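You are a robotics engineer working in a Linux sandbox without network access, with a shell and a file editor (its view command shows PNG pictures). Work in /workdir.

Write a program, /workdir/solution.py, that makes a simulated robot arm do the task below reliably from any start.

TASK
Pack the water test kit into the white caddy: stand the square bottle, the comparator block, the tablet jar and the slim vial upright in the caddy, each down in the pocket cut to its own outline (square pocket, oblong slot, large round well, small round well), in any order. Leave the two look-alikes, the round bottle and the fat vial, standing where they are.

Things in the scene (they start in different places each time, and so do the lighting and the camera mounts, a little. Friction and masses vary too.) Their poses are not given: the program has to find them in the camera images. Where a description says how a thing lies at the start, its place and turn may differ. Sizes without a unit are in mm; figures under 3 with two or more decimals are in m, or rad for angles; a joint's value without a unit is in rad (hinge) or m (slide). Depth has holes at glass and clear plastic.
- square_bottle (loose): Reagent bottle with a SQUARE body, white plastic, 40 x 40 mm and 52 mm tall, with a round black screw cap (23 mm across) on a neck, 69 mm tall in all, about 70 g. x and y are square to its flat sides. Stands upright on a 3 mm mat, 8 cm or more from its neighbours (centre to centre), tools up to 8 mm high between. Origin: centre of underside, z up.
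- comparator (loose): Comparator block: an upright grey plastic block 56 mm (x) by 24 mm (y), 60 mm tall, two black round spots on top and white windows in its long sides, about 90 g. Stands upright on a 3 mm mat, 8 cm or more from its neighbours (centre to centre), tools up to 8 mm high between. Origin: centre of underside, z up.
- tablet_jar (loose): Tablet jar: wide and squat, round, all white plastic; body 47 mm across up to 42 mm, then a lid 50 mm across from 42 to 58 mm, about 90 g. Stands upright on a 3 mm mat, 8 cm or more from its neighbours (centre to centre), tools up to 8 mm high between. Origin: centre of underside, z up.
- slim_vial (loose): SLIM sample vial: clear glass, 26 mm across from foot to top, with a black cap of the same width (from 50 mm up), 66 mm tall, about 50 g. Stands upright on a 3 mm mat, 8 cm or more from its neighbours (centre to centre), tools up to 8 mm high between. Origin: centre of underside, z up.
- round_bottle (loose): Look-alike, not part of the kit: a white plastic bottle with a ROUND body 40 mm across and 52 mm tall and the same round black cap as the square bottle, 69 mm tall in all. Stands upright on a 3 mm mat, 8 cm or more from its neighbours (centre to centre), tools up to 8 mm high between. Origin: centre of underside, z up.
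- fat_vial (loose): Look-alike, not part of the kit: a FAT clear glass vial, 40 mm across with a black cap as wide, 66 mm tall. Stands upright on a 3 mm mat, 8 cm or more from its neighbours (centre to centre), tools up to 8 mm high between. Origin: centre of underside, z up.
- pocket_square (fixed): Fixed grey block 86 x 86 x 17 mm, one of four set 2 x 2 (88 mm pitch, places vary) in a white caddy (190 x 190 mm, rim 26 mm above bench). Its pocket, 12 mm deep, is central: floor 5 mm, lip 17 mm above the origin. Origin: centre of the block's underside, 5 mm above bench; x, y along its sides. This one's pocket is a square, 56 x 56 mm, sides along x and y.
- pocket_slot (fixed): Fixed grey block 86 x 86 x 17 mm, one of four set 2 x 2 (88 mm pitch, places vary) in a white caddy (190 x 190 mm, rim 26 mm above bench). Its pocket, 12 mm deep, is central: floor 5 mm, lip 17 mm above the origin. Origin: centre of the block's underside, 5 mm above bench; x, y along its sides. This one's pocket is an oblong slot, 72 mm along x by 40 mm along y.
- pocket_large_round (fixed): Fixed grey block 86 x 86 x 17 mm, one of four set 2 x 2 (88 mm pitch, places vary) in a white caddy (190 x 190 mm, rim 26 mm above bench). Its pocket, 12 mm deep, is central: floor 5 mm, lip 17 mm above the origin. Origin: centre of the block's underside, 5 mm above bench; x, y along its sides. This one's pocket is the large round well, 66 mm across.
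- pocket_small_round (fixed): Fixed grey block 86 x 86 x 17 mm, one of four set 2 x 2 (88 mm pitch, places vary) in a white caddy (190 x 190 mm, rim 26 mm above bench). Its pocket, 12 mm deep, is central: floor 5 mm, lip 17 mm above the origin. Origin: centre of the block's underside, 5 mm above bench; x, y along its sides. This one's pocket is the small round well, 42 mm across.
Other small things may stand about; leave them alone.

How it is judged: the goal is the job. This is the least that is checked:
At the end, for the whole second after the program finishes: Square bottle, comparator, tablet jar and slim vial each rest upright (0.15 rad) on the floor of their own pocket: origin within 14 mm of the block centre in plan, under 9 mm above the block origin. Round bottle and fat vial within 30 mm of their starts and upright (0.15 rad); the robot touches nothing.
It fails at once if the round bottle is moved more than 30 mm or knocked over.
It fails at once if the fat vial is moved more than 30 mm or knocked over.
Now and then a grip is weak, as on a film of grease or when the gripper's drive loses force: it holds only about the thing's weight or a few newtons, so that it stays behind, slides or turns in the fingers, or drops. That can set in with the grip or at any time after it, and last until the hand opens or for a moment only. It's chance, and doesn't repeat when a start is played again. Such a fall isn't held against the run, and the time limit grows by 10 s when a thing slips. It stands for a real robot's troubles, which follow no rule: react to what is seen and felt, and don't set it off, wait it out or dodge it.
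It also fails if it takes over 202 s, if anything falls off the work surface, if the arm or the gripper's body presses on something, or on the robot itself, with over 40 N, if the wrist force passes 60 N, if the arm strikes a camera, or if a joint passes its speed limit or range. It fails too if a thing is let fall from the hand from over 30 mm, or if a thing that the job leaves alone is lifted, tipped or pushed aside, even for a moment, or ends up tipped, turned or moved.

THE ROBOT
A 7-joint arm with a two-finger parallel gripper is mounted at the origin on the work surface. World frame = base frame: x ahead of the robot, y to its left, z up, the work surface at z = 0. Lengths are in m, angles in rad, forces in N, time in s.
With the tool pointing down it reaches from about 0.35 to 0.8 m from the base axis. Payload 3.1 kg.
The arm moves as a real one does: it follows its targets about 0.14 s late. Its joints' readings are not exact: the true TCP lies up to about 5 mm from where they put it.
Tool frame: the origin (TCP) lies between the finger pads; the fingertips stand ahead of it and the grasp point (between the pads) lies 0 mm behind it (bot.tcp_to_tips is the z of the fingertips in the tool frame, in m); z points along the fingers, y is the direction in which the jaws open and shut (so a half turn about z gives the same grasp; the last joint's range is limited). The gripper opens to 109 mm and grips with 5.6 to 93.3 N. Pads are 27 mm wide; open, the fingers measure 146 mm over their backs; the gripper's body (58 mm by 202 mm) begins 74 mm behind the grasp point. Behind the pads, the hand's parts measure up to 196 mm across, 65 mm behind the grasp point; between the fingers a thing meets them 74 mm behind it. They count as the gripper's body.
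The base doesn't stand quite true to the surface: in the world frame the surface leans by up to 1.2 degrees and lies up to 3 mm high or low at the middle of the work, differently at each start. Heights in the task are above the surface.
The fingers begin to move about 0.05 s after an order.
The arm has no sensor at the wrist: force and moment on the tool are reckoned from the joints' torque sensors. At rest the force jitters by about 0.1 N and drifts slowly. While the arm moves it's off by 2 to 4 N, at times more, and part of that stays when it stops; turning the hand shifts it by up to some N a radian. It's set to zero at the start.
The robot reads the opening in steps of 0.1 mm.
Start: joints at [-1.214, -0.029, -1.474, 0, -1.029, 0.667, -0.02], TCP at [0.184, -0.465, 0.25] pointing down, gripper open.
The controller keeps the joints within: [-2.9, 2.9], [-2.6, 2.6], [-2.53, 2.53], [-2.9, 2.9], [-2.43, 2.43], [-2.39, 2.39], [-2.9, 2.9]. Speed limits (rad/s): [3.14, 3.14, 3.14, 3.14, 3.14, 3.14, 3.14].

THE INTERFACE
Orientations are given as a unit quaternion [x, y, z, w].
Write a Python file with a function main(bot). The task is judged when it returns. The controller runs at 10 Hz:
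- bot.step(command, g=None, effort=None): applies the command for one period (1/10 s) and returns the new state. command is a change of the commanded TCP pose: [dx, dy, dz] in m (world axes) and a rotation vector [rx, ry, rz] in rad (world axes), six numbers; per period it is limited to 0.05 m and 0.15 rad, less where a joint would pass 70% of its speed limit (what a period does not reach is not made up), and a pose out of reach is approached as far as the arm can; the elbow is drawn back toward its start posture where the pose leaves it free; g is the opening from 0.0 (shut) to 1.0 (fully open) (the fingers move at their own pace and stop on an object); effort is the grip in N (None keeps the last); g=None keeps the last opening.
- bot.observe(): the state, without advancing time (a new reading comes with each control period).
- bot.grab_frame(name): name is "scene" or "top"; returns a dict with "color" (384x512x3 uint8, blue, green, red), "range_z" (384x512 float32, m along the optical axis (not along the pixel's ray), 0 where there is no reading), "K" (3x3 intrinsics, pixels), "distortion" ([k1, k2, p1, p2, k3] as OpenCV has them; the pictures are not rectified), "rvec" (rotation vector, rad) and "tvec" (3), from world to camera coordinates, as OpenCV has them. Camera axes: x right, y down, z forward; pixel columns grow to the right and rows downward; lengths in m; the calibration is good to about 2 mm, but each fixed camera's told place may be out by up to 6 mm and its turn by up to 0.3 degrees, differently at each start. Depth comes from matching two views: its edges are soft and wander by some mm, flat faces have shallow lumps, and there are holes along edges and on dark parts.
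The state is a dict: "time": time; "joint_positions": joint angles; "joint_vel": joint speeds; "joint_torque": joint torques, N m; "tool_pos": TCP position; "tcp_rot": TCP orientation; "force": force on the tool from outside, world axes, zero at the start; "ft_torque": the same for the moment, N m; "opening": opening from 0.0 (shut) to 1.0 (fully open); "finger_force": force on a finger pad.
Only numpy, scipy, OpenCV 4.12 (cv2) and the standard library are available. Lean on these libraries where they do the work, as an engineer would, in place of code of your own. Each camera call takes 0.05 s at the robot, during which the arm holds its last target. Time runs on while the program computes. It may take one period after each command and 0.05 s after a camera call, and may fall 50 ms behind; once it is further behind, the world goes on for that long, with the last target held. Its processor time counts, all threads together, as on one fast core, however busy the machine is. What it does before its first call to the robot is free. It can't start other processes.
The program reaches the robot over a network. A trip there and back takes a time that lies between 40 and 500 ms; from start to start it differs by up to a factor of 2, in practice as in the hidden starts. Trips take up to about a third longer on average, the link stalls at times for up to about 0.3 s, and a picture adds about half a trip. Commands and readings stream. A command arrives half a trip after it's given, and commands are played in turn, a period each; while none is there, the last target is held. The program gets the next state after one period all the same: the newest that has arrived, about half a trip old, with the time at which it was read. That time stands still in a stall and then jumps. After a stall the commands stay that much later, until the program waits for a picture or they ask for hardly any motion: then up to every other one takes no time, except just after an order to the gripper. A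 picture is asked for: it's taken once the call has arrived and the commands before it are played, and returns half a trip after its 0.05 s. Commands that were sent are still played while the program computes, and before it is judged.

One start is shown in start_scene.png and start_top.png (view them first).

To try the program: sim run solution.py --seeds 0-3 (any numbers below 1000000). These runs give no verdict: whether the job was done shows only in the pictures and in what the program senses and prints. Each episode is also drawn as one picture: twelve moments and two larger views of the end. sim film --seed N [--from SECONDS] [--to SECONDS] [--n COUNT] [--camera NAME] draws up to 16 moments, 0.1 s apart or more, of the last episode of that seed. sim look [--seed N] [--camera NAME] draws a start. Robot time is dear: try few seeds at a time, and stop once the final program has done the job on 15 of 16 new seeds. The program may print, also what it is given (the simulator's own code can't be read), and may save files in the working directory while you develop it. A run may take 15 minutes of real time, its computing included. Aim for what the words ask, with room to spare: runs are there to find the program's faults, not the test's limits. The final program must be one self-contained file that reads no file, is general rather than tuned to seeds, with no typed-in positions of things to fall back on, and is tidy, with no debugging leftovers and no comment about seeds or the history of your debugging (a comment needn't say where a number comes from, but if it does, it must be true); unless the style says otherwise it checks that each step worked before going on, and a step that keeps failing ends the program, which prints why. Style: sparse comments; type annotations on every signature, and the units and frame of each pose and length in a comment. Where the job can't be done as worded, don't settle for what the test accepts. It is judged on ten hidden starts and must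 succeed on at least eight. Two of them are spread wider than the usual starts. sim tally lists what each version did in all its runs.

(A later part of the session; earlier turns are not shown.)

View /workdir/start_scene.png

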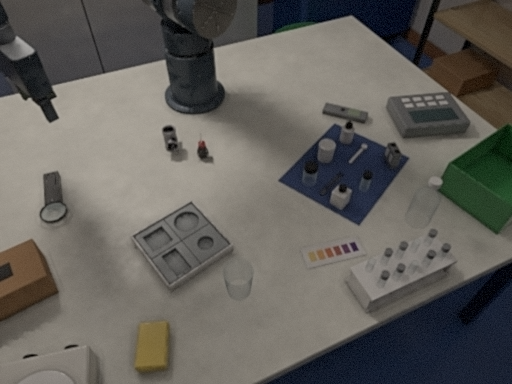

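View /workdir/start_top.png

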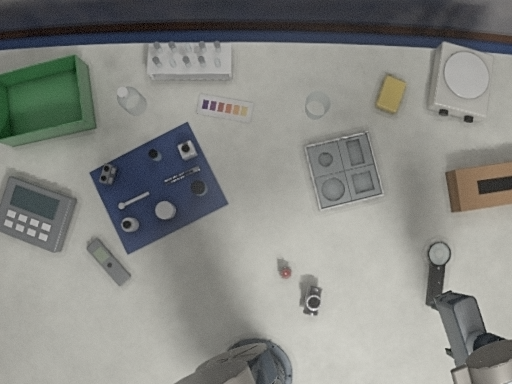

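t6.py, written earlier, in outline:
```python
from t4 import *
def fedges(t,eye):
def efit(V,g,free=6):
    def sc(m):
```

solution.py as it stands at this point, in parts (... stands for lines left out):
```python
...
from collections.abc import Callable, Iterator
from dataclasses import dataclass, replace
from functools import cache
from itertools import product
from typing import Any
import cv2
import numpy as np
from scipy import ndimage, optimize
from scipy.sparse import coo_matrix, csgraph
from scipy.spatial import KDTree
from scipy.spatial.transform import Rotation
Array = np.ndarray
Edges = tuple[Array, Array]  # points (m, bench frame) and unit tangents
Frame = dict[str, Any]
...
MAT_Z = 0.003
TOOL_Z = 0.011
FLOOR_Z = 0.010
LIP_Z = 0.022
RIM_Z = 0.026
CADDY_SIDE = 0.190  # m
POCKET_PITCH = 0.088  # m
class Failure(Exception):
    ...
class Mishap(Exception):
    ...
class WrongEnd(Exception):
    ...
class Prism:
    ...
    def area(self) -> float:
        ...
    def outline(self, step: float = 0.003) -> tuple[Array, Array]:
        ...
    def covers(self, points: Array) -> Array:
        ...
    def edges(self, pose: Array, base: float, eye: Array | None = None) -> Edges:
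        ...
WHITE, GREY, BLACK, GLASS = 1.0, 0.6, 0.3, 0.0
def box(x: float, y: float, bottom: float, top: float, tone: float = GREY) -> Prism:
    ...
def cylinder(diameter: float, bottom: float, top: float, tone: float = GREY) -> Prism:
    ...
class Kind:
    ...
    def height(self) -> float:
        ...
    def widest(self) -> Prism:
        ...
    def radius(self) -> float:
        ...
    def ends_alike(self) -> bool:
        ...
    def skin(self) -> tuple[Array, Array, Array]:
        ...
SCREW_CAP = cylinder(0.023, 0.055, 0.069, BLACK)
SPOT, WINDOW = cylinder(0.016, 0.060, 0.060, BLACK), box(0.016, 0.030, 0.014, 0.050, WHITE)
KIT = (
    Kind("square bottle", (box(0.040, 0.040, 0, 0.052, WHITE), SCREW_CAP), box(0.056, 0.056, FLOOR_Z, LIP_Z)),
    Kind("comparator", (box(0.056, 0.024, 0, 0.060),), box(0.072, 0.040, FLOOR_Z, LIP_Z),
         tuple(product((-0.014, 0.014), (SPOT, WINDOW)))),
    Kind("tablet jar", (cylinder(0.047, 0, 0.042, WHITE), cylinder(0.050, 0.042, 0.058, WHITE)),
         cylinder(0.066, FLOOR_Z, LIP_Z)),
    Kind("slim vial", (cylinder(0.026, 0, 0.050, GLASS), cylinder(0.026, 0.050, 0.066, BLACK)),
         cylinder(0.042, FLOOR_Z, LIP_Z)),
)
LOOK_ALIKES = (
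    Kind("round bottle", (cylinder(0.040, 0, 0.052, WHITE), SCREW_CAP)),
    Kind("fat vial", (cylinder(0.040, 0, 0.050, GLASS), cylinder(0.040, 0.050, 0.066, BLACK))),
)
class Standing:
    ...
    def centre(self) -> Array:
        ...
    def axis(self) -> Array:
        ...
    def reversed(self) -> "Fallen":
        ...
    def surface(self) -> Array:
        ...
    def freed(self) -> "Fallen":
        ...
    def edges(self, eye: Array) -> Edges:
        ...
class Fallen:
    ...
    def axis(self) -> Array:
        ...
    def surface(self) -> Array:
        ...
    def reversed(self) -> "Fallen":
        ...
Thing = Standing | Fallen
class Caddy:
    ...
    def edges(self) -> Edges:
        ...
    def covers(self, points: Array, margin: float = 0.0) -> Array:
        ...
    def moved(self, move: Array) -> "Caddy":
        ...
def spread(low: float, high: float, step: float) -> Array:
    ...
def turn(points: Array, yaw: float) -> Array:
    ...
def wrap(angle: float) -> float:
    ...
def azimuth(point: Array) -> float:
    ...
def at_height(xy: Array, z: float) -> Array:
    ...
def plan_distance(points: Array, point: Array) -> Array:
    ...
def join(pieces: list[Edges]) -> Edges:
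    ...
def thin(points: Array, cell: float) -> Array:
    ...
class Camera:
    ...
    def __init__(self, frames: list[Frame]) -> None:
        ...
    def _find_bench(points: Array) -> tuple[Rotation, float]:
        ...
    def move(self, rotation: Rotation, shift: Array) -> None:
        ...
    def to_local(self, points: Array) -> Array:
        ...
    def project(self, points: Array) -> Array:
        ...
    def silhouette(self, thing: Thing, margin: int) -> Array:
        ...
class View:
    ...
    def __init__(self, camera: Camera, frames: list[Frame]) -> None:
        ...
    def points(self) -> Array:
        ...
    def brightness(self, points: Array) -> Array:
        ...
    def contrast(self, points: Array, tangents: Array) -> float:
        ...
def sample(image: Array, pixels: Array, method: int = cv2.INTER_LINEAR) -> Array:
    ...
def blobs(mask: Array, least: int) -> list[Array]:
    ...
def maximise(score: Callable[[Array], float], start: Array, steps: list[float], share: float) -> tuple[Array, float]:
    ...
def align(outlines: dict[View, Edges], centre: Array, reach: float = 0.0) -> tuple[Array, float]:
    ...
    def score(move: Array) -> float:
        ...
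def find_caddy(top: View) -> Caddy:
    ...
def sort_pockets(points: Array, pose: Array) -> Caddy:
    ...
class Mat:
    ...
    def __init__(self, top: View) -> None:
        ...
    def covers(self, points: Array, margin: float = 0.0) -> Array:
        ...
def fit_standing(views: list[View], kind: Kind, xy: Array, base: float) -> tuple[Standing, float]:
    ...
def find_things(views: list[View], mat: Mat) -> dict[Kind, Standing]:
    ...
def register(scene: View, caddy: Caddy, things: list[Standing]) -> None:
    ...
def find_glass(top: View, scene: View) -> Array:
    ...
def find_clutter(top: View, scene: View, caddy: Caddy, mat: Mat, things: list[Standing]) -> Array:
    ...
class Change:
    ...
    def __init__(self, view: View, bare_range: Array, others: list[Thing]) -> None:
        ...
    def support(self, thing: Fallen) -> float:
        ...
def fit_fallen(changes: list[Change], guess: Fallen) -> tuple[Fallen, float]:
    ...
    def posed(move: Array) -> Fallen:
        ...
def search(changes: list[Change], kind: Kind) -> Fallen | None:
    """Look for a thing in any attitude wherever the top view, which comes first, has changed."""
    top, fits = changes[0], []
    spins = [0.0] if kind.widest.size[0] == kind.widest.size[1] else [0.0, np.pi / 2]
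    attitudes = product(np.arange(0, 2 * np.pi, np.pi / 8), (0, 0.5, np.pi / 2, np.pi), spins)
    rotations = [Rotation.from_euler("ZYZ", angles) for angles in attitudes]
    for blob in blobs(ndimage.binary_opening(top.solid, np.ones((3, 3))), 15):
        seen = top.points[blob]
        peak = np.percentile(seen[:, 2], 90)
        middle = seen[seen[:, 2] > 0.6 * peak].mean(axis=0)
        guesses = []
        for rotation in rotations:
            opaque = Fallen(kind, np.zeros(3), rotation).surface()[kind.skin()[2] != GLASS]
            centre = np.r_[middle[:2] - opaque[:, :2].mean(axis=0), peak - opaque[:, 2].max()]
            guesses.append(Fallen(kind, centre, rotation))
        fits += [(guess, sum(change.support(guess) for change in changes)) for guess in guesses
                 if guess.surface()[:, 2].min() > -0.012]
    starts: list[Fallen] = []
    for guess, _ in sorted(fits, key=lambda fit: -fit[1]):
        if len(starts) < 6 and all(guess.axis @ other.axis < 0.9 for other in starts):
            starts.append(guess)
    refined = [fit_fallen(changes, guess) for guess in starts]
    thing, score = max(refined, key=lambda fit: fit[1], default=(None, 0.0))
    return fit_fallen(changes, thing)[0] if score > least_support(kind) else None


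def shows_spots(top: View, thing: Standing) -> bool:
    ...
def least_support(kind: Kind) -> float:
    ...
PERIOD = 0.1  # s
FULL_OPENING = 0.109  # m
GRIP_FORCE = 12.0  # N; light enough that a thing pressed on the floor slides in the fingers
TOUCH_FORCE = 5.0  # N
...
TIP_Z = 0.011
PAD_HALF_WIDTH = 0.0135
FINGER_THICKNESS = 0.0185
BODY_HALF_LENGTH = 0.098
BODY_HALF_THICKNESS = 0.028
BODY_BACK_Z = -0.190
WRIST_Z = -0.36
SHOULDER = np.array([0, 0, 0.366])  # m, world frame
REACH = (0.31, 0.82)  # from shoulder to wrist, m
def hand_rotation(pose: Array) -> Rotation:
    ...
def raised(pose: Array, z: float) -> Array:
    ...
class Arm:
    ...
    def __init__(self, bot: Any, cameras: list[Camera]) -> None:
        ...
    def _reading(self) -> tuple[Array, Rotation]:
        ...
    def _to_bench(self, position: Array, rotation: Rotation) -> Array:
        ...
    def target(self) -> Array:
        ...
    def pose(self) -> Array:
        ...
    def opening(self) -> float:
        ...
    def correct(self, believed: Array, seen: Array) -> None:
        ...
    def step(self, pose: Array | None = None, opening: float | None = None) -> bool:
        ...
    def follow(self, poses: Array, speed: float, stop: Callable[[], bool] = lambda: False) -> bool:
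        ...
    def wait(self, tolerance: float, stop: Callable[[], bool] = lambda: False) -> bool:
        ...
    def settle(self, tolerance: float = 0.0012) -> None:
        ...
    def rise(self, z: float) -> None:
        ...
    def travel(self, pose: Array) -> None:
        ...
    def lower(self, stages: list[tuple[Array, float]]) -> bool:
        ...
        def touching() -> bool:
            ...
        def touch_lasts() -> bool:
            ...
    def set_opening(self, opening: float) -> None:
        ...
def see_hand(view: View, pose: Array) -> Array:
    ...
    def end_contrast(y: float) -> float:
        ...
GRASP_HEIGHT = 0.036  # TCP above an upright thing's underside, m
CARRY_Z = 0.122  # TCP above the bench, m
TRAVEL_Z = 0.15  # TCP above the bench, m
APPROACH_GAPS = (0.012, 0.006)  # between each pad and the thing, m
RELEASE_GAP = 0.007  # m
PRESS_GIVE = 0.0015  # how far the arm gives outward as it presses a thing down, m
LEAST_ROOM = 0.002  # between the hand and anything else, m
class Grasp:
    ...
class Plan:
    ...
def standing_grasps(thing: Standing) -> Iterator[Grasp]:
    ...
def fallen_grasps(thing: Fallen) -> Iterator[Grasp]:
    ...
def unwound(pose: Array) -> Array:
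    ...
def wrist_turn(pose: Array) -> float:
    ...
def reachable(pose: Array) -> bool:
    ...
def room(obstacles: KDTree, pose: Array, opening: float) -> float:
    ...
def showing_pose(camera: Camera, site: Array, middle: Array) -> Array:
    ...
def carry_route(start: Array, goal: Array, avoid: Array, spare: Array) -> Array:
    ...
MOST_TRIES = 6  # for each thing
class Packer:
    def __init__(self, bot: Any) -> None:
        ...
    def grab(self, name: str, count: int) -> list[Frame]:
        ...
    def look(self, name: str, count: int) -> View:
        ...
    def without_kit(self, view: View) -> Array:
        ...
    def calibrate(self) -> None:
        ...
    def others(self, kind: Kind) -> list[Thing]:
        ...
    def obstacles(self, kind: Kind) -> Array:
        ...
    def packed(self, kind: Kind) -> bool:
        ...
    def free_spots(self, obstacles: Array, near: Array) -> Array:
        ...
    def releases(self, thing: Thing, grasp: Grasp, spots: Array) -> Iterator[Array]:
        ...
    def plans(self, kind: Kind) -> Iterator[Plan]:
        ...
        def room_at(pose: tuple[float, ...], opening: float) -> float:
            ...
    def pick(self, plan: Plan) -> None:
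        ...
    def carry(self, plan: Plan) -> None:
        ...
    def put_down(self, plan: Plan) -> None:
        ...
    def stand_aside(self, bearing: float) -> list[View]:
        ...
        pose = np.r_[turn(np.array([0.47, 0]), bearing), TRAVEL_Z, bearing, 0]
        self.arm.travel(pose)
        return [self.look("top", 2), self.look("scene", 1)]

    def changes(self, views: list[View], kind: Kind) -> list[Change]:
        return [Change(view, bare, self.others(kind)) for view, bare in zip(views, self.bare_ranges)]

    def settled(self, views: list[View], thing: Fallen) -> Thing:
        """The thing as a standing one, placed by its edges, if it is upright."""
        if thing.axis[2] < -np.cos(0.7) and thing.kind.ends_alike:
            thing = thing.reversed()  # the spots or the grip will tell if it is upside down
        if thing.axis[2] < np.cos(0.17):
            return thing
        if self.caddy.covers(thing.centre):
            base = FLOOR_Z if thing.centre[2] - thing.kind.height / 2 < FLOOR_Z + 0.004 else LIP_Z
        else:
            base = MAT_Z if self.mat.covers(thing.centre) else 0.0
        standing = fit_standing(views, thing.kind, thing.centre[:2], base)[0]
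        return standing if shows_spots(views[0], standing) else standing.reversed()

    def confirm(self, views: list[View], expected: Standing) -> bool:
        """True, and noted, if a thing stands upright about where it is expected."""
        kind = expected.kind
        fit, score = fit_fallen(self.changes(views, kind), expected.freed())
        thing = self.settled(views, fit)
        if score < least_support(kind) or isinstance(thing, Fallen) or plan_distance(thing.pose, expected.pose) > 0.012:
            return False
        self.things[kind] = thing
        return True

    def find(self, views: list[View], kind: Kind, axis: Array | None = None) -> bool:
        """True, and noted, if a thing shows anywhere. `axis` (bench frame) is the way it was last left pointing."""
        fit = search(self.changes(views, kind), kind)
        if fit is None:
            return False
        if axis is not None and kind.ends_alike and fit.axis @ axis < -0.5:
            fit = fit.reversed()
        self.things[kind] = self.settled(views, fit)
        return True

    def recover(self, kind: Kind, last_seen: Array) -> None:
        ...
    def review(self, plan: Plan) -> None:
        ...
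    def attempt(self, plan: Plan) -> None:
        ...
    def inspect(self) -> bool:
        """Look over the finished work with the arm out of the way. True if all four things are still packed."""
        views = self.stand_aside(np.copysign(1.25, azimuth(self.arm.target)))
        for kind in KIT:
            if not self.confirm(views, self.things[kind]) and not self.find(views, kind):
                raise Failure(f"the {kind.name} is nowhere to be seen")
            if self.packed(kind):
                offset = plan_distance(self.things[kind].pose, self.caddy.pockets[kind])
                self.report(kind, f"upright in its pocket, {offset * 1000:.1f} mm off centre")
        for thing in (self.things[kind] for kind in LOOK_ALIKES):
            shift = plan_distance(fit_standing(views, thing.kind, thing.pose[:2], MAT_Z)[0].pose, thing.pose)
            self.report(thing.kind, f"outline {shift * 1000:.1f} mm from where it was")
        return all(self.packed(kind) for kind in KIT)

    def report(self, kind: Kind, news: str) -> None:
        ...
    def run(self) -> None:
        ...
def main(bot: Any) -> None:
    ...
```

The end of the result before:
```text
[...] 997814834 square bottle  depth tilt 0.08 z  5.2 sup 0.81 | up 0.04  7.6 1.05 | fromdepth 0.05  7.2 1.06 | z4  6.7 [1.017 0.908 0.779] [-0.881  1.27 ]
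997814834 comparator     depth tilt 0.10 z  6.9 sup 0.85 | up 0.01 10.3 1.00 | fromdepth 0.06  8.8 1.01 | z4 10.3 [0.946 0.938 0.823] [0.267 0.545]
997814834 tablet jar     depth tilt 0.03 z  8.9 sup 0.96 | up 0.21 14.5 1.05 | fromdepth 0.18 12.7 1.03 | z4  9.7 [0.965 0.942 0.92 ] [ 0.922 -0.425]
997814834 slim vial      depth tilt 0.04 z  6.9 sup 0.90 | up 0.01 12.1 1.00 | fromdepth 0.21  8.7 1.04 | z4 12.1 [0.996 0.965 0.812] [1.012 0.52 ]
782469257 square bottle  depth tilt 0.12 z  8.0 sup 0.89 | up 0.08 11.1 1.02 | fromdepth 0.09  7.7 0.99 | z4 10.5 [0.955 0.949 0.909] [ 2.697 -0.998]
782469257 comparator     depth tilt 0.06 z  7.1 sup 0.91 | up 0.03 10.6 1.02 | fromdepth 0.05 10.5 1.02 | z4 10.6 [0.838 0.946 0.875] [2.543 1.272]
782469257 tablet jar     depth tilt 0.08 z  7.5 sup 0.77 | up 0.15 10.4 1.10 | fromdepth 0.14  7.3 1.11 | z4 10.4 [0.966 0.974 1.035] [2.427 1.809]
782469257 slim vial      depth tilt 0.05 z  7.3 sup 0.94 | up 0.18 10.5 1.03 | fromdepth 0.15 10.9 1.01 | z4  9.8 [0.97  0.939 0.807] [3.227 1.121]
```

```bash
cd /workdir; python3 - <<'E'
s=open('solution.py').read()
def R(a,b):
    global s
    assert s.count(a)==1,a
    s=s.replace(a,b)
a=s.index("    def settled(");b=s.index("    def confirm(")
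s=s[:a]+'''    def settled(self, views: list[View], thing: Fallen) -> Thing:
        """The thing as a standing one, placed by its edges, if it is upright.

        Depth gives the tilt only roughly, so a small one counts only if the thing also stands high, as it must with
        an edge propped up. Soft depth edges make a thing seem about 4 mm lower than it is.
        """
        underside = thing.centre[2] - thing.kind.height / 2 + 0.004  # m above the bench
        if self.caddy.covers(thing.centre):
            base = FLOOR_Z if underside < LIP_Z - 0.004 else LIP_Z
        else:
            base = MAT_Z if self.mat.covers(thing.centre) else 0.0
        if thing.axis[2] < np.cos(0.15 if underside > base + 0.003 else 0.35):
            return thing
        return fit_standing(views, thing.kind, thing.centre[:2], base)[0]

'''+s[b:]
R('''        if axis is not None and kind.ends_alike and fit.axis @ axis < -0.5:
            fit = fit.reversed()
        self.things[kind] = self.settled(views, fit)
''','''        on_end = abs(fit.axis[2]) > np.cos(0.7)
        if kind.ends_alike and (fit.axis[2] < 0 if on_end else axis is not None and fit.axis @ axis < -0.5):
            fit = fit.reversed()  # if it is upside down after all, the spots or the grip will tell
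        thing = self.settled(views, fit)
        upside_down = isinstance(thing, Standing) and not shows_spots(views[0], thing)
        self.things[kind] = thing.reversed() if upside_down else thing
''')
R('''                self.report(kind, f"upright in its pocket, {offset * 1000:.1f} mm off centre")
''','''                self.report(kind, f"upright in its pocket, {offset * 1000:.1f} mm off centre")
            else:
                self.report(kind, "no longer upright in its pocket")
''')
open('solution.py','w').write(s)
E
cat > t7.py <<'E'
from t6 import *
n=ok=okf=0;R=[];prop=0
for tag,p,V,k in cases():
    e=p.things[k];c=p.confirm(V,e) and p.packed(k);t=p.things[k]
    f=p.find(V,k) and p.packed(k);n+=1;ok+=c;okf+=f
    if not(c and f): print(tag,k.name,c,f,p.things[k].centre,p.things[k].axis)
    if k==KIT[1]:
        g=V[0].brightness(at_height(turn(np.array([[0,0],[-.014,0],[.014,0]]),t.pose[2])+t.pose[:2],t.base+.06));R.append(g[1:].min()/g[0])
    fit,s=fit_fallen(p.changes(V,k),e.freed())
    pr=Fallen(k,fit.centre+[0,0,.005],Rotation.from_rotvec(turn(np.array([.25,0,0]),n))*fit.rotation);prop+=isinstance(p.settled(V,pr),Fallen)
    p.things[k]=e
print(n,ok,okf,'propped (synthetic) flagged',prop,np.array(R))
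E
OMP_NUM_THREADS=1 python3 t7.py; awk 'length>120{print FNR": "length}' solution.py
```

```text
782469257 comparator True False [0.539 0.336 0.038] [-0.912  0.369  0.176]
40 40 39 propped (synthetic) flagged 39 [0.452 0.479 0.627 0.363 0.425 0.61  0.47  0.482 0.512 0.49 ]
```

```bash
cd /workdir; python3 - <<'E'
s=open('solution.py').read()
a='''    thing, score = max(refined, key=lambda fit: fit[1], default=(None, 0.0))
'''
assert a in s
s=s.replace(a,'''    # In a close call, standing is the likelier.
    thing, score = max(refined, key=lambda fit: fit[1] * (1 + 0.15 * fit[0].axis[2] ** 2), default=(None, 0.0))
''')
open('solution.py','w').write(s)
E
OMP_NUM_THREADS=1 python3 t7.py; md5sum solution.py; sim run solution.py --seeds 300-307 > out/d.log; grep -v "printed\|drawn" out/d.log | sed 's/(forces.*limit)//'
```

```text
40 40 40 propped (synthetic) flagged 39 [0.452 0.479 0.627 0.363 0.425 0.61  0.47  0.482 0.512 0.49 ]
0c210d5aaa1a5117cd0069c2b7b3ec10  solution.py
seed 300: ran (104.25 s, 2.67 s of it while the program computed)
  peaks : {'wrist_N': 21.62, 'joint_speed': 0.33}
    100.7 s  square bottle: upright in its pocket, 0.6 mm off centre
    100.7 s  comparator: upright in its pocket, 0.5 mm off centre
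    100.7 s  tablet jar: upright in its pocket, 2.9 mm off centre
    100.7 s  slim vial: upright in its pocket, 2.5 mm off centre
    100.7 s  round bottle: outline 0.1 mm from where it was
    100.7 s  fat vial: outline 0.5 mm from where it was
    The kit is packed.
seed 301: ran (101.3 s, 2.93 s of it while the program computed)
  peaks : {'wrist_N': 23.82, 'joint_speed': 0.56}
     98.0 s  square bottle: upright in its pocket, 1.9 mm off centre
     98.0 s  comparator: upright in its pocket, 1.0 mm off centre
     98.0 s  tablet jar: upright in its pocket, 1.5 mm off centre
     98.0 s  slim vial: upright in its pocket, 3.0 mm off centre
     98.0 s  round bottle: outline 0.1 mm from where it was
     98.0 s  fat vial: outline 0.8 mm from where it was
    The kit is packed.
seed 302: ran (101.44 s, 2.65 s of it while the program computed)
  peaks : {'wrist_N': 23.99, 'joint_speed': 0.42}
     97.8 s  square bottle: upright in its pocket, 1.6 mm off centre
     97.8 s  comparator: upright in its pocket, 2.0 mm off centre
     97.8 s  tablet jar: upright in its pocket, 1.1 mm off centre
     97.8 s  slim vial: upright in its pocket, 3.4 mm off centre
     97.8 s  round bottle: outline 0.3 mm from where it was
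     97.8 s  fat vial: outline 0.6 mm from where it was
    The kit is packed.
seed 303: ran (102.84 s, 2.71 s of it while the program computed)
  peaks : {'wrist_N': 22.74, 'joint_speed': 0.37}
     99.6 s  square bottle: upright in its pocket, 1.3 mm off centre
     99.6 s  comparator: upright in its pocket, 3.4 mm off centre
     99.6 s  tablet jar: upright in its pocket, 1.2 mm off centre
     99.6 s  slim vial: upright in its pocket, 3.2 mm off centre
     99.6 s  round bottle: outline 0.2 mm from where it was
     99.6 s  fat vial: outline 0.3 mm from where it was
    The kit is packed.
seed 304: ran (110.02 s, 3.48 s of it while the program computed)
  peaks : {'wrist_N': 28.75, 'joint_speed': 0.35}
     40.9 s  tablet jar: it slipped out of the fingers
     44.4 s  tablet jar: standing outside its pocket
    106.8 s  square bottle: upright in its pocket, 0.7 mm off centre
    106.8 s  comparator: upright in its pocket, 0.7 mm off centre
    106.8 s  tablet jar: upright in its pocket, 0.8 mm off centre
    106.8 s  slim vial: upright in its pocket, 2.0 mm off centre
    106.8 s  round bottle: outline 0.1 mm from where it was
    106.8 s  fat vial: outline 0.3 mm from where it was
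    The kit is packed.
seed 305: ran (97.74 s, 2.83 s of it while the program computed)
  peaks : {'wrist_N': 27.57, 'joint_speed': 0.52}
     94.3 s  square bottle: upright in its pocket, 1.7 mm off centre
     94.3 s  comparator: upright in its pocket, 2.8 mm off centre
     94.3 s  tablet jar: upright in its pocket, 3.1 mm off centre
     94.3 s  slim vial: upright in its pocket, 1.0 mm off centre
     94.3 s  round bottle: outline 0.2 mm from where it was
     94.3 s  fat vial: outline 0.2 mm from where it was
    The kit is packed.
seed 306: ran (118.8 s, 3.77 s of it while the program computed)
  peaks : {'wrist_N': 24.73, 'joint_speed': 0.39}
     62.5 s  comparator: it slipped out of the fingers
     65.8 s  comparator: standing outside its pocket
    115.2 s  square bottle: upright in its pocket, 2.7 mm off centre
    115.2 s  comparator: upright in its pocket, 1.8 mm off centre
    115.2 s  tablet jar: upright in its pocket, 2.9 mm off centre
    115.2 s  slim vial: upright in its pocket, 1.3 mm off centre
    115.2 s  round bottle: outline 0.2 mm from where it was
    115.2 s  fat vial: outline 0.3 mm from where it was
    The kit is packed.
seed 307: ran (93.6 s, 3.37 s of it while the program computed)
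  peaks : {'wrist_N': 22.14, 'joint_speed': 0.42}
     90.6 s  square bottle: upright in its pocket, 1.4 mm off centre
     90.6 s  comparator: upright in its pocket, 1.8 mm off centre
     90.6 s  tablet jar: upright in its pocket, 1.0 mm off centre
     90.6 s  slim vial: upright in its pocket, 3.0 mm off centre
     90.6 s  round bottle: outline 0.5 mm from where it was
     90.6 s  fat vial: outline 0.2 mm from where it was
    The kit is packed.
8 run
```

```bash
cd /workdir; sim run solution.py --seeds 308-315 > out/e.log; grep -v "printed\|drawn" out/e.log | sed 's/(forces.*limit)//'
python3 - <<'E'
import cv2,glob,numpy as np
T=[]
for s in range(300,316):
    I=cv2.imread(sorted(glob.glob(f'pics/film_*_{s}.png'))[-1])[675:,600:][90:370,60:500].copy()
    cv2.putText(I,str(s),(5,20),0,.7,(0,255,255),2);T.append(I)
cv2.imwrite('o.png',np.vstack([np.hstack(T[i:i+4]) for i in range(0,16,4)]))
E
```

View /workdir/o.png

```text
seed 308: ran (110.68 s, 3.37 s of it while the program computed)
  peaks : {'wrist_N': 26.73, 'joint_speed': 0.41}
     39.5 s  square bottle: it slipped out of the fingers
     42.6 s  square bottle: standing outside its pocket
    107.3 s  square bottle: upright in its pocket, 1.0 mm off centre
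    107.3 s  comparator: upright in its pocket, 0.9 mm off centre
    107.3 s  tablet jar: upright in its pocket, 0.9 mm off centre
    107.3 s  slim vial: upright in its pocket, 2.0 mm off centre
    107.3 s  round bottle: outline 0.1 mm from where it was
    107.3 s  fat vial: outline 0.3 mm from where it was
    The kit is packed.
seed 309: ran (96.75 s, 2.6 s of it while the program computed)
  peaks : {'wrist_N': 25.05, 'joint_speed': 0.51}
     93.7 s  square bottle: upright in its pocket, 2.0 mm off centre
     93.7 s  comparator: upright in its pocket, 2.1 mm off centre
     93.7 s  tablet jar: upright in its pocket, 1.0 mm off centre
     93.7 s  slim vial: upright in its pocket, 1.4 mm off centre
     93.7 s  round bottle: outline 0.1 mm from where it was
     93.7 s  fat vial: outline 0.1 mm from where it was
    The kit is packed.
seed 310: ran (96.52 s, 2.76 s of it while the program computed)
  peaks : {'wrist_N': 22.28, 'joint_speed': 0.38}
     93.4 s  square bottle: upright in its pocket, 0.2 mm off centre
     93.4 s  comparator: upright in its pocket, 0.2 mm off centre
     93.4 s  tablet jar: upright in its pocket, 1.9 mm off centre
     93.4 s  slim vial: upright in its pocket, 2.0 mm off centre
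     93.4 s  round bottle: outline 0.1 mm from where it was
     93.4 s  fat vial: outline 0.7 mm from where it was
    The kit is packed.
seed 311: ran (103.79 s, 2.92 s of it while the program computed)
  peaks : {'wrist_N': 27.49, 'joint_speed': 0.39}
    100.3 s  square bottle: upright in its pocket, 2.2 mm off centre
    100.3 s  comparator: upright in its pocket, 3.1 mm off centre
    100.3 s  tablet jar: upright in its pocket, 2.2 mm off centre
    100.3 s  slim vial: upright in its pocket, 4.5 mm off centre
    100.3 s  round bottle: outline 0.0 mm from where it was
    100.3 s  fat vial: outline 0.6 mm from where it was
    The kit is packed.
seed 312: ran (98.57 s, 3.32 s of it while the program computed)
  peaks : {'wrist_N': 25.06, 'joint_speed': 0.55}
     95.2 s  square bottle: upright in its pocket, 1.1 mm off centre
     95.2 s  comparator: upright in its pocket, 5.1 mm off centre
     95.2 s  tablet jar: upright in its pocket, 5.4 mm off centre
     95.2 s  slim vial: upright in its pocket, 2.8 mm off centre
     95.2 s  round bottle: outline 0.0 mm from where it was
     95.2 s  fat vial: outline 0.2 mm from where it was
    The kit is packed.
seed 313: ran (101.47 s, 3.0 s of it while the program computed)
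  peaks : {'wrist_N': 27.88, 'joint_speed': 0.57}
     52.7 s  square bottle: it slipped out of the fingers
     56.1 s  square bottle: standing outside its pocket
     98.6 s  square bottle: upright in its pocket, 1.5 mm off centre
     98.6 s  comparator: upright in its pocket, 1.7 mm off centre
     98.6 s  tablet jar: upright in its pocket, 0.8 mm off centre
     98.6 s  slim vial: upright in its pocket, 2.8 mm off centre
     98.6 s  round bottle: outline 0.3 mm from where it was
     98.6 s  fat vial: outline 0.1 mm from where it was
    The kit is packed.
seed 314: ran (102.97 s, 3.42 s of it while the program computed)
  peaks : {'wrist_N': 24.09, 'joint_speed': 0.43}
     17.8 s  tablet jar: it slipped out of the fingers
     21.0 s  tablet jar: standing outside its pocket
    100.1 s  square bottle: upright in its pocket, 2.3 mm off centre
    100.1 s  comparator: upright in its pocket, 1.0 mm off centre
    100.1 s  tablet jar: upright in its pocket, 1.6 mm off centre
    100.1 s  slim vial: upright in its pocket, 1.6 mm off centre
    100.1 s  round bottle: outline 0.1 mm from where it was
    100.1 s  fat vial: outline 0.4 mm from where it was
    The kit is packed.
seed 315: ran (98.96 s, 2.68 s of it while the program computed)
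  peaks : {'wrist_N': 25.36, 'joint_speed': 0.53}
     95.6 s  square bottle: upright in its pocket, 1.4 mm off centre
     95.6 s  comparator: upright in its pocket, 1.6 mm off centre
     95.6 s  tablet jar: upright in its pocket, 1.4 mm off centre
     95.6 s  slim vial: upright in its pocket, 3.0 mm off centre
     95.6 s  round bottle: outline 0.3 mm from where it was
     95.6 s  fat vial: outline 0.2 mm from where it was
    The kit is packed.
8 run
```

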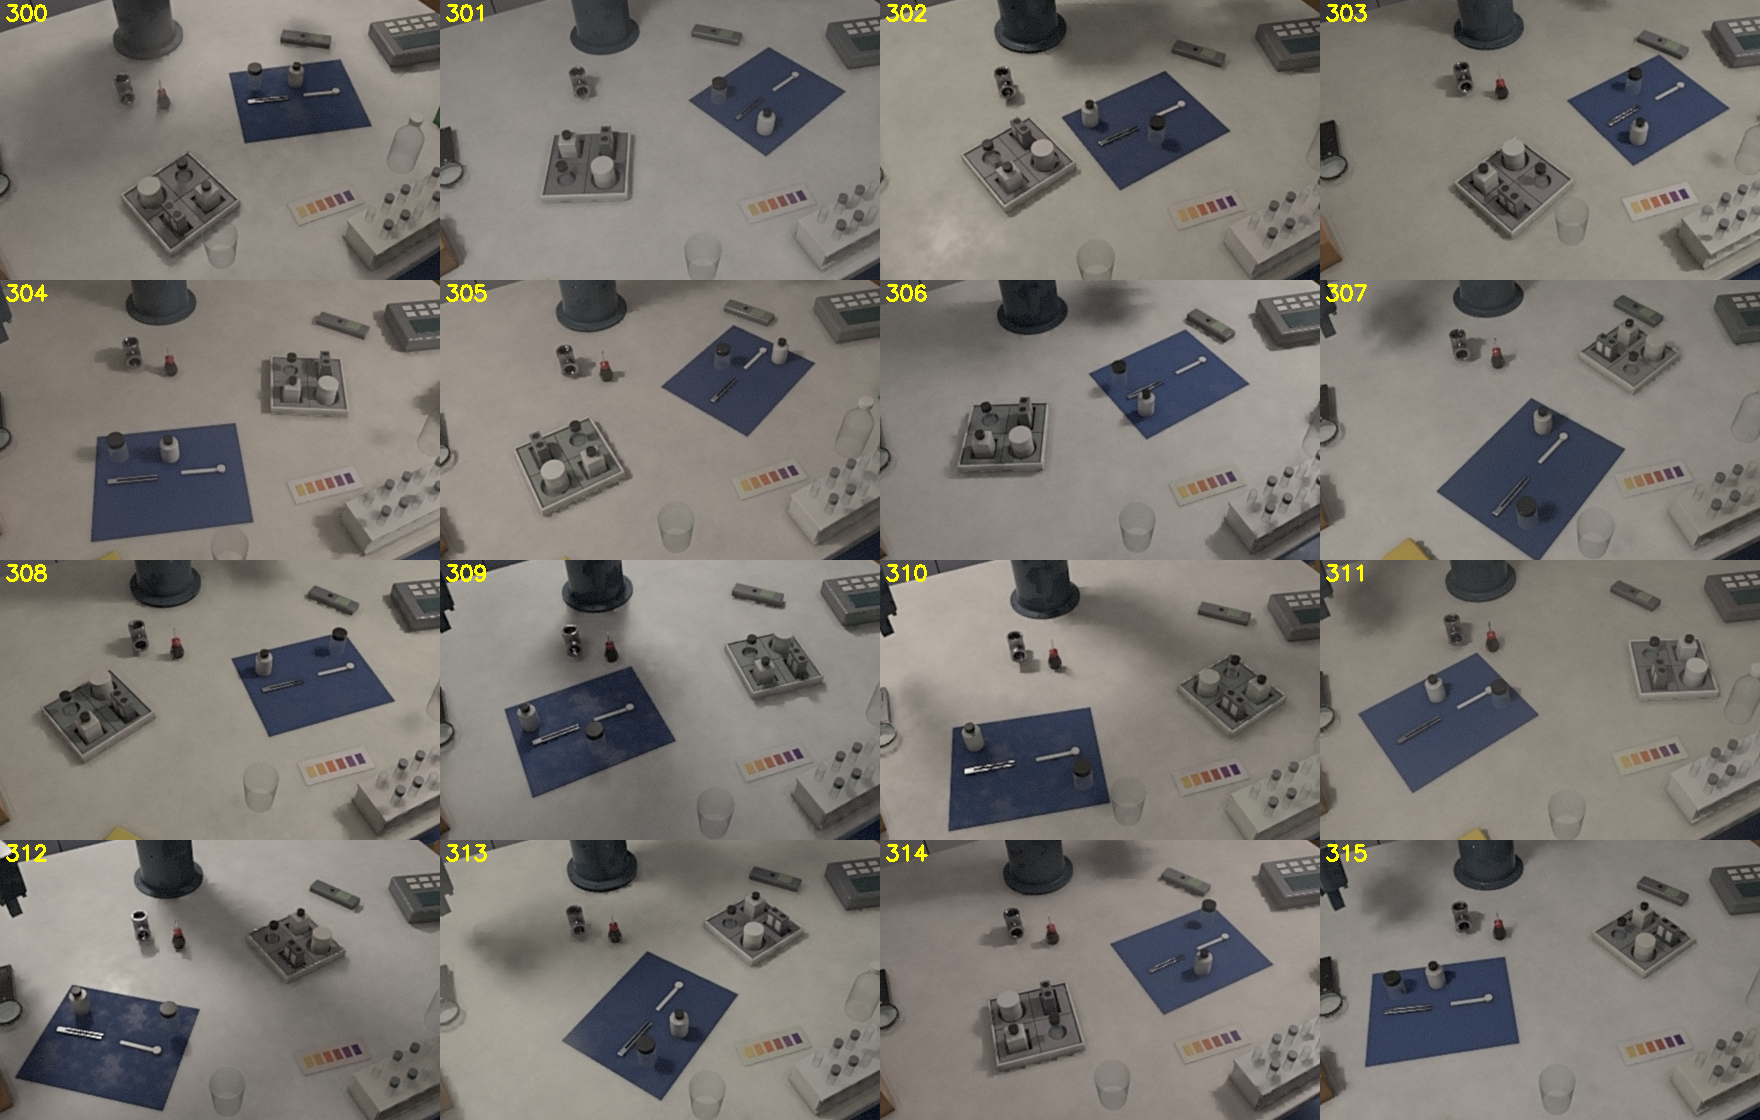

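```bash
cd /workdir; for x in "304 39.4 41.8" "306 61 63.4" "308 38 40.4" "313 51.2 53.6" "314 16.3 18.7"; do set -- $x; sim film --seed $1 --from $2 --to $3 --n 4 --camera scene; done
python3 - <<'E'
import cv2,glob,os,numpy as np
T=[cv2.imread(max(glob.glob(f'pics/part*_{s}.png'),key=os.path.getmtime)) for s in(304,306,308,313,314)]
print([t.shape for t in T]);cv2.imwrite('o.png',np.vstack(T))
E
md5sum solution.py; grep -n -i "DBG\|seed\|open(" solution.py; sim tally | tail -30
```

View /workdir/o.png

```text
picture: /workdir/pics/part_2_304.png
picture: /workdir/pics/part_3_306.png
picture: /workdir/pics/part_4_308.png
picture: /workdir/pics/part_5_313.png
picture: /workdir/pics/part_6_314.png
[(900, 1200, 3), (900, 1200, 3), (900, 1200, 3), (900, 1200, 3), (900, 1200, 3)]
0c210d5aaa1a5117cd0069c2b7b3ec10  solution.py
versions 1-4: 15 runs
version 5, la.py: 1 runs, on seeds 4; peak wrist force 26 N, highest fall 2 mm, largest shift of a thing to be left alone 0 mm
version 6, lb.py: 1 runs, on seeds 5; peak wrist force 23 N, highest fall 2 mm, largest shift of a thing to be left alone 0 mm
version 7, lc.py: 1 runs, on seeds 6; peak wrist force 24 N, highest fall 10 mm, largest shift of a thing to be left alone 0 mm
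version 8, dev.py: 6 runs, on seeds 7-12; peak wrist force 27 N, highest fall 0 mm, largest shift of a thing to be left alone 0 mm
version 9, solution.py: 6 runs, on seeds 100-105; peak wrist force 27 N, highest fall 0 mm, largest shift of a thing to be left alone 0 mm
version 10, la.py: 1 runs, on seeds 13; peak wrist force 23 N, highest fall 2 mm, largest shift of a thing to be left alone 0 mm
version 11, lb.py: 1 runs, on seeds 14; peak wrist force 24 N, highest fall 2 mm, largest shift of a thing to be left alone 0 mm
version 12, la.py: 1 runs, on seeds 13; peak wrist force 26 N, highest fall 2 mm, largest shift of a thing to be left alone 0 mm
version 13, la.py: 1 runs, on seeds 13; peak wrist force 24 N, highest fall 2 mm, largest shift of a thing to be left alone 0 mm
version 14, solution.py: 8 runs, on seeds 200-207; peak wrist force 28 N, highest fall 1 mm, largest shift of a thing to be left alone 0 mm
version 15, dev.py: 3 runs, on seeds 201,205-206; peak wrist force 27 N, highest fall 0 mm, largest shift of a thing to be left alone 0 mm
version 16, solution.py as it stands: 16 runs, on seeds 300-315; peak wrist force 29 N, highest fall 0 mm, largest shift of a thing to be left alone 0 mm
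```

```text
read_image /workdir/o.png failed: ret.returncode=1, ret.stderr=b'convert: the picture is 1200x4500 pixels; each side may be at most 4096\n'
```

```bash
cd /workdir; python3 -c "
import cv2
I=cv2.imread('o.png');cv2.imwrite('o.png',cv2.resize(cv2.vconcat([cv2.hconcat([I[k*900:k*900+450],I[k*900+450:k*900+900]]) for k in range(5)]),None,fx=.8,fy=.8,interpolation=cv2.INTER_AREA))"
```

View /workdir/o.png

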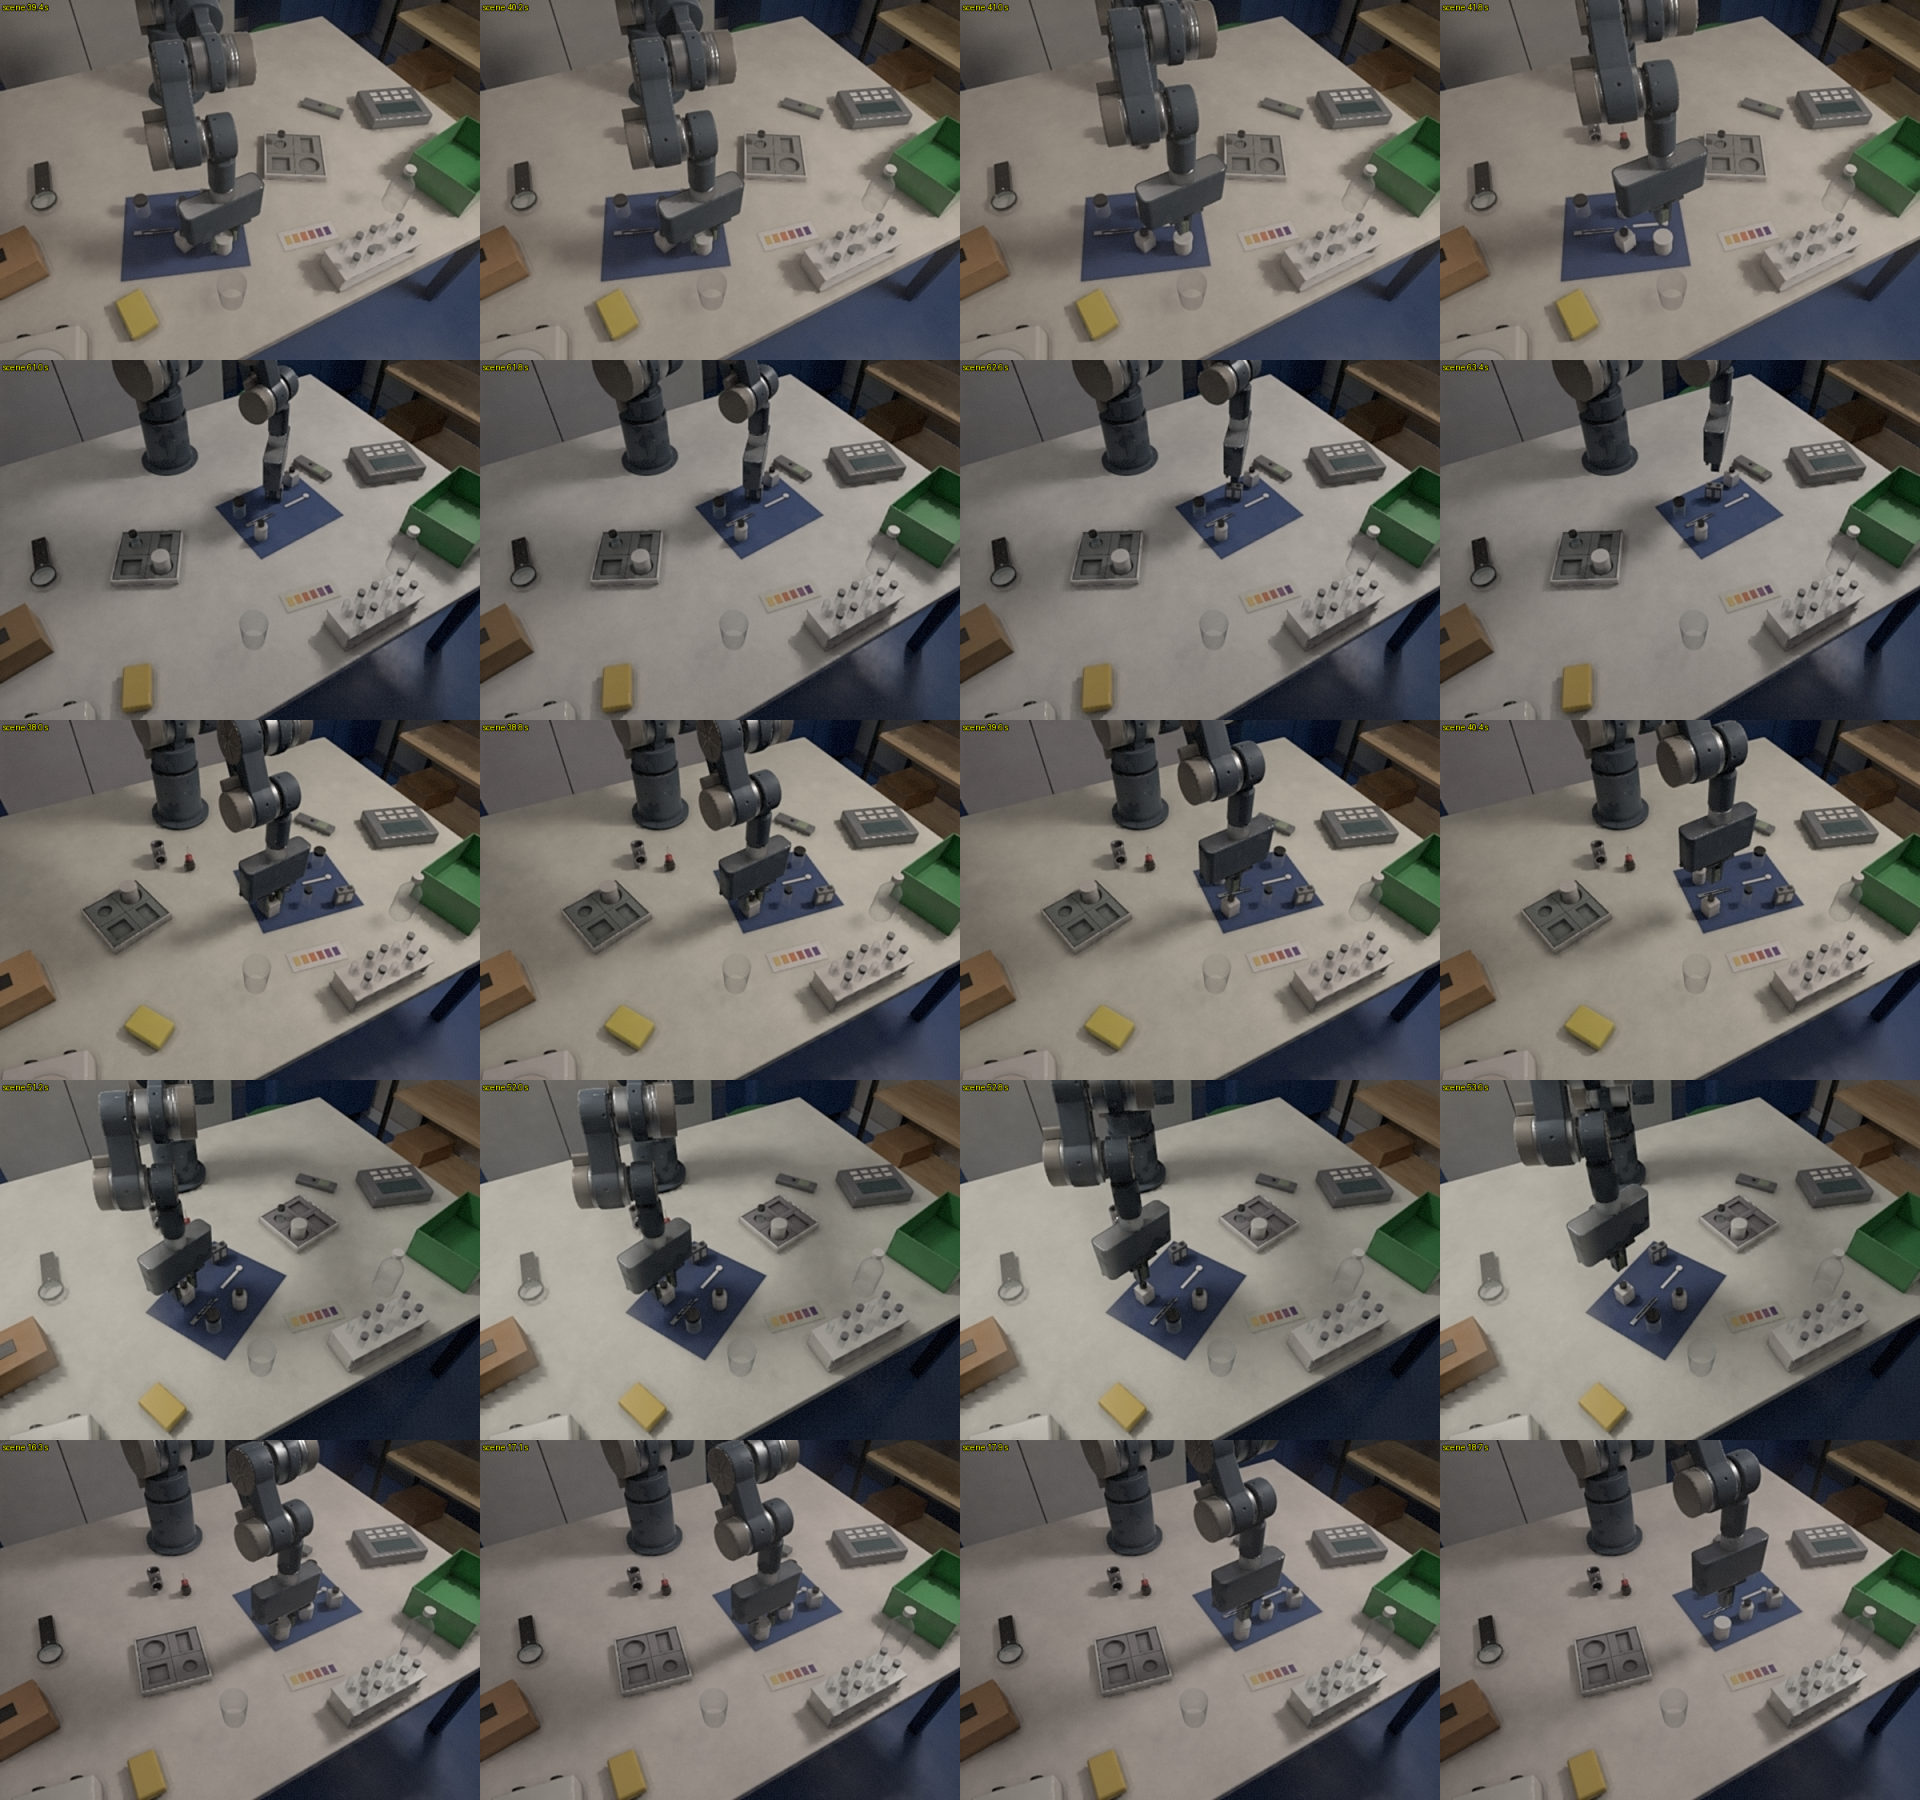

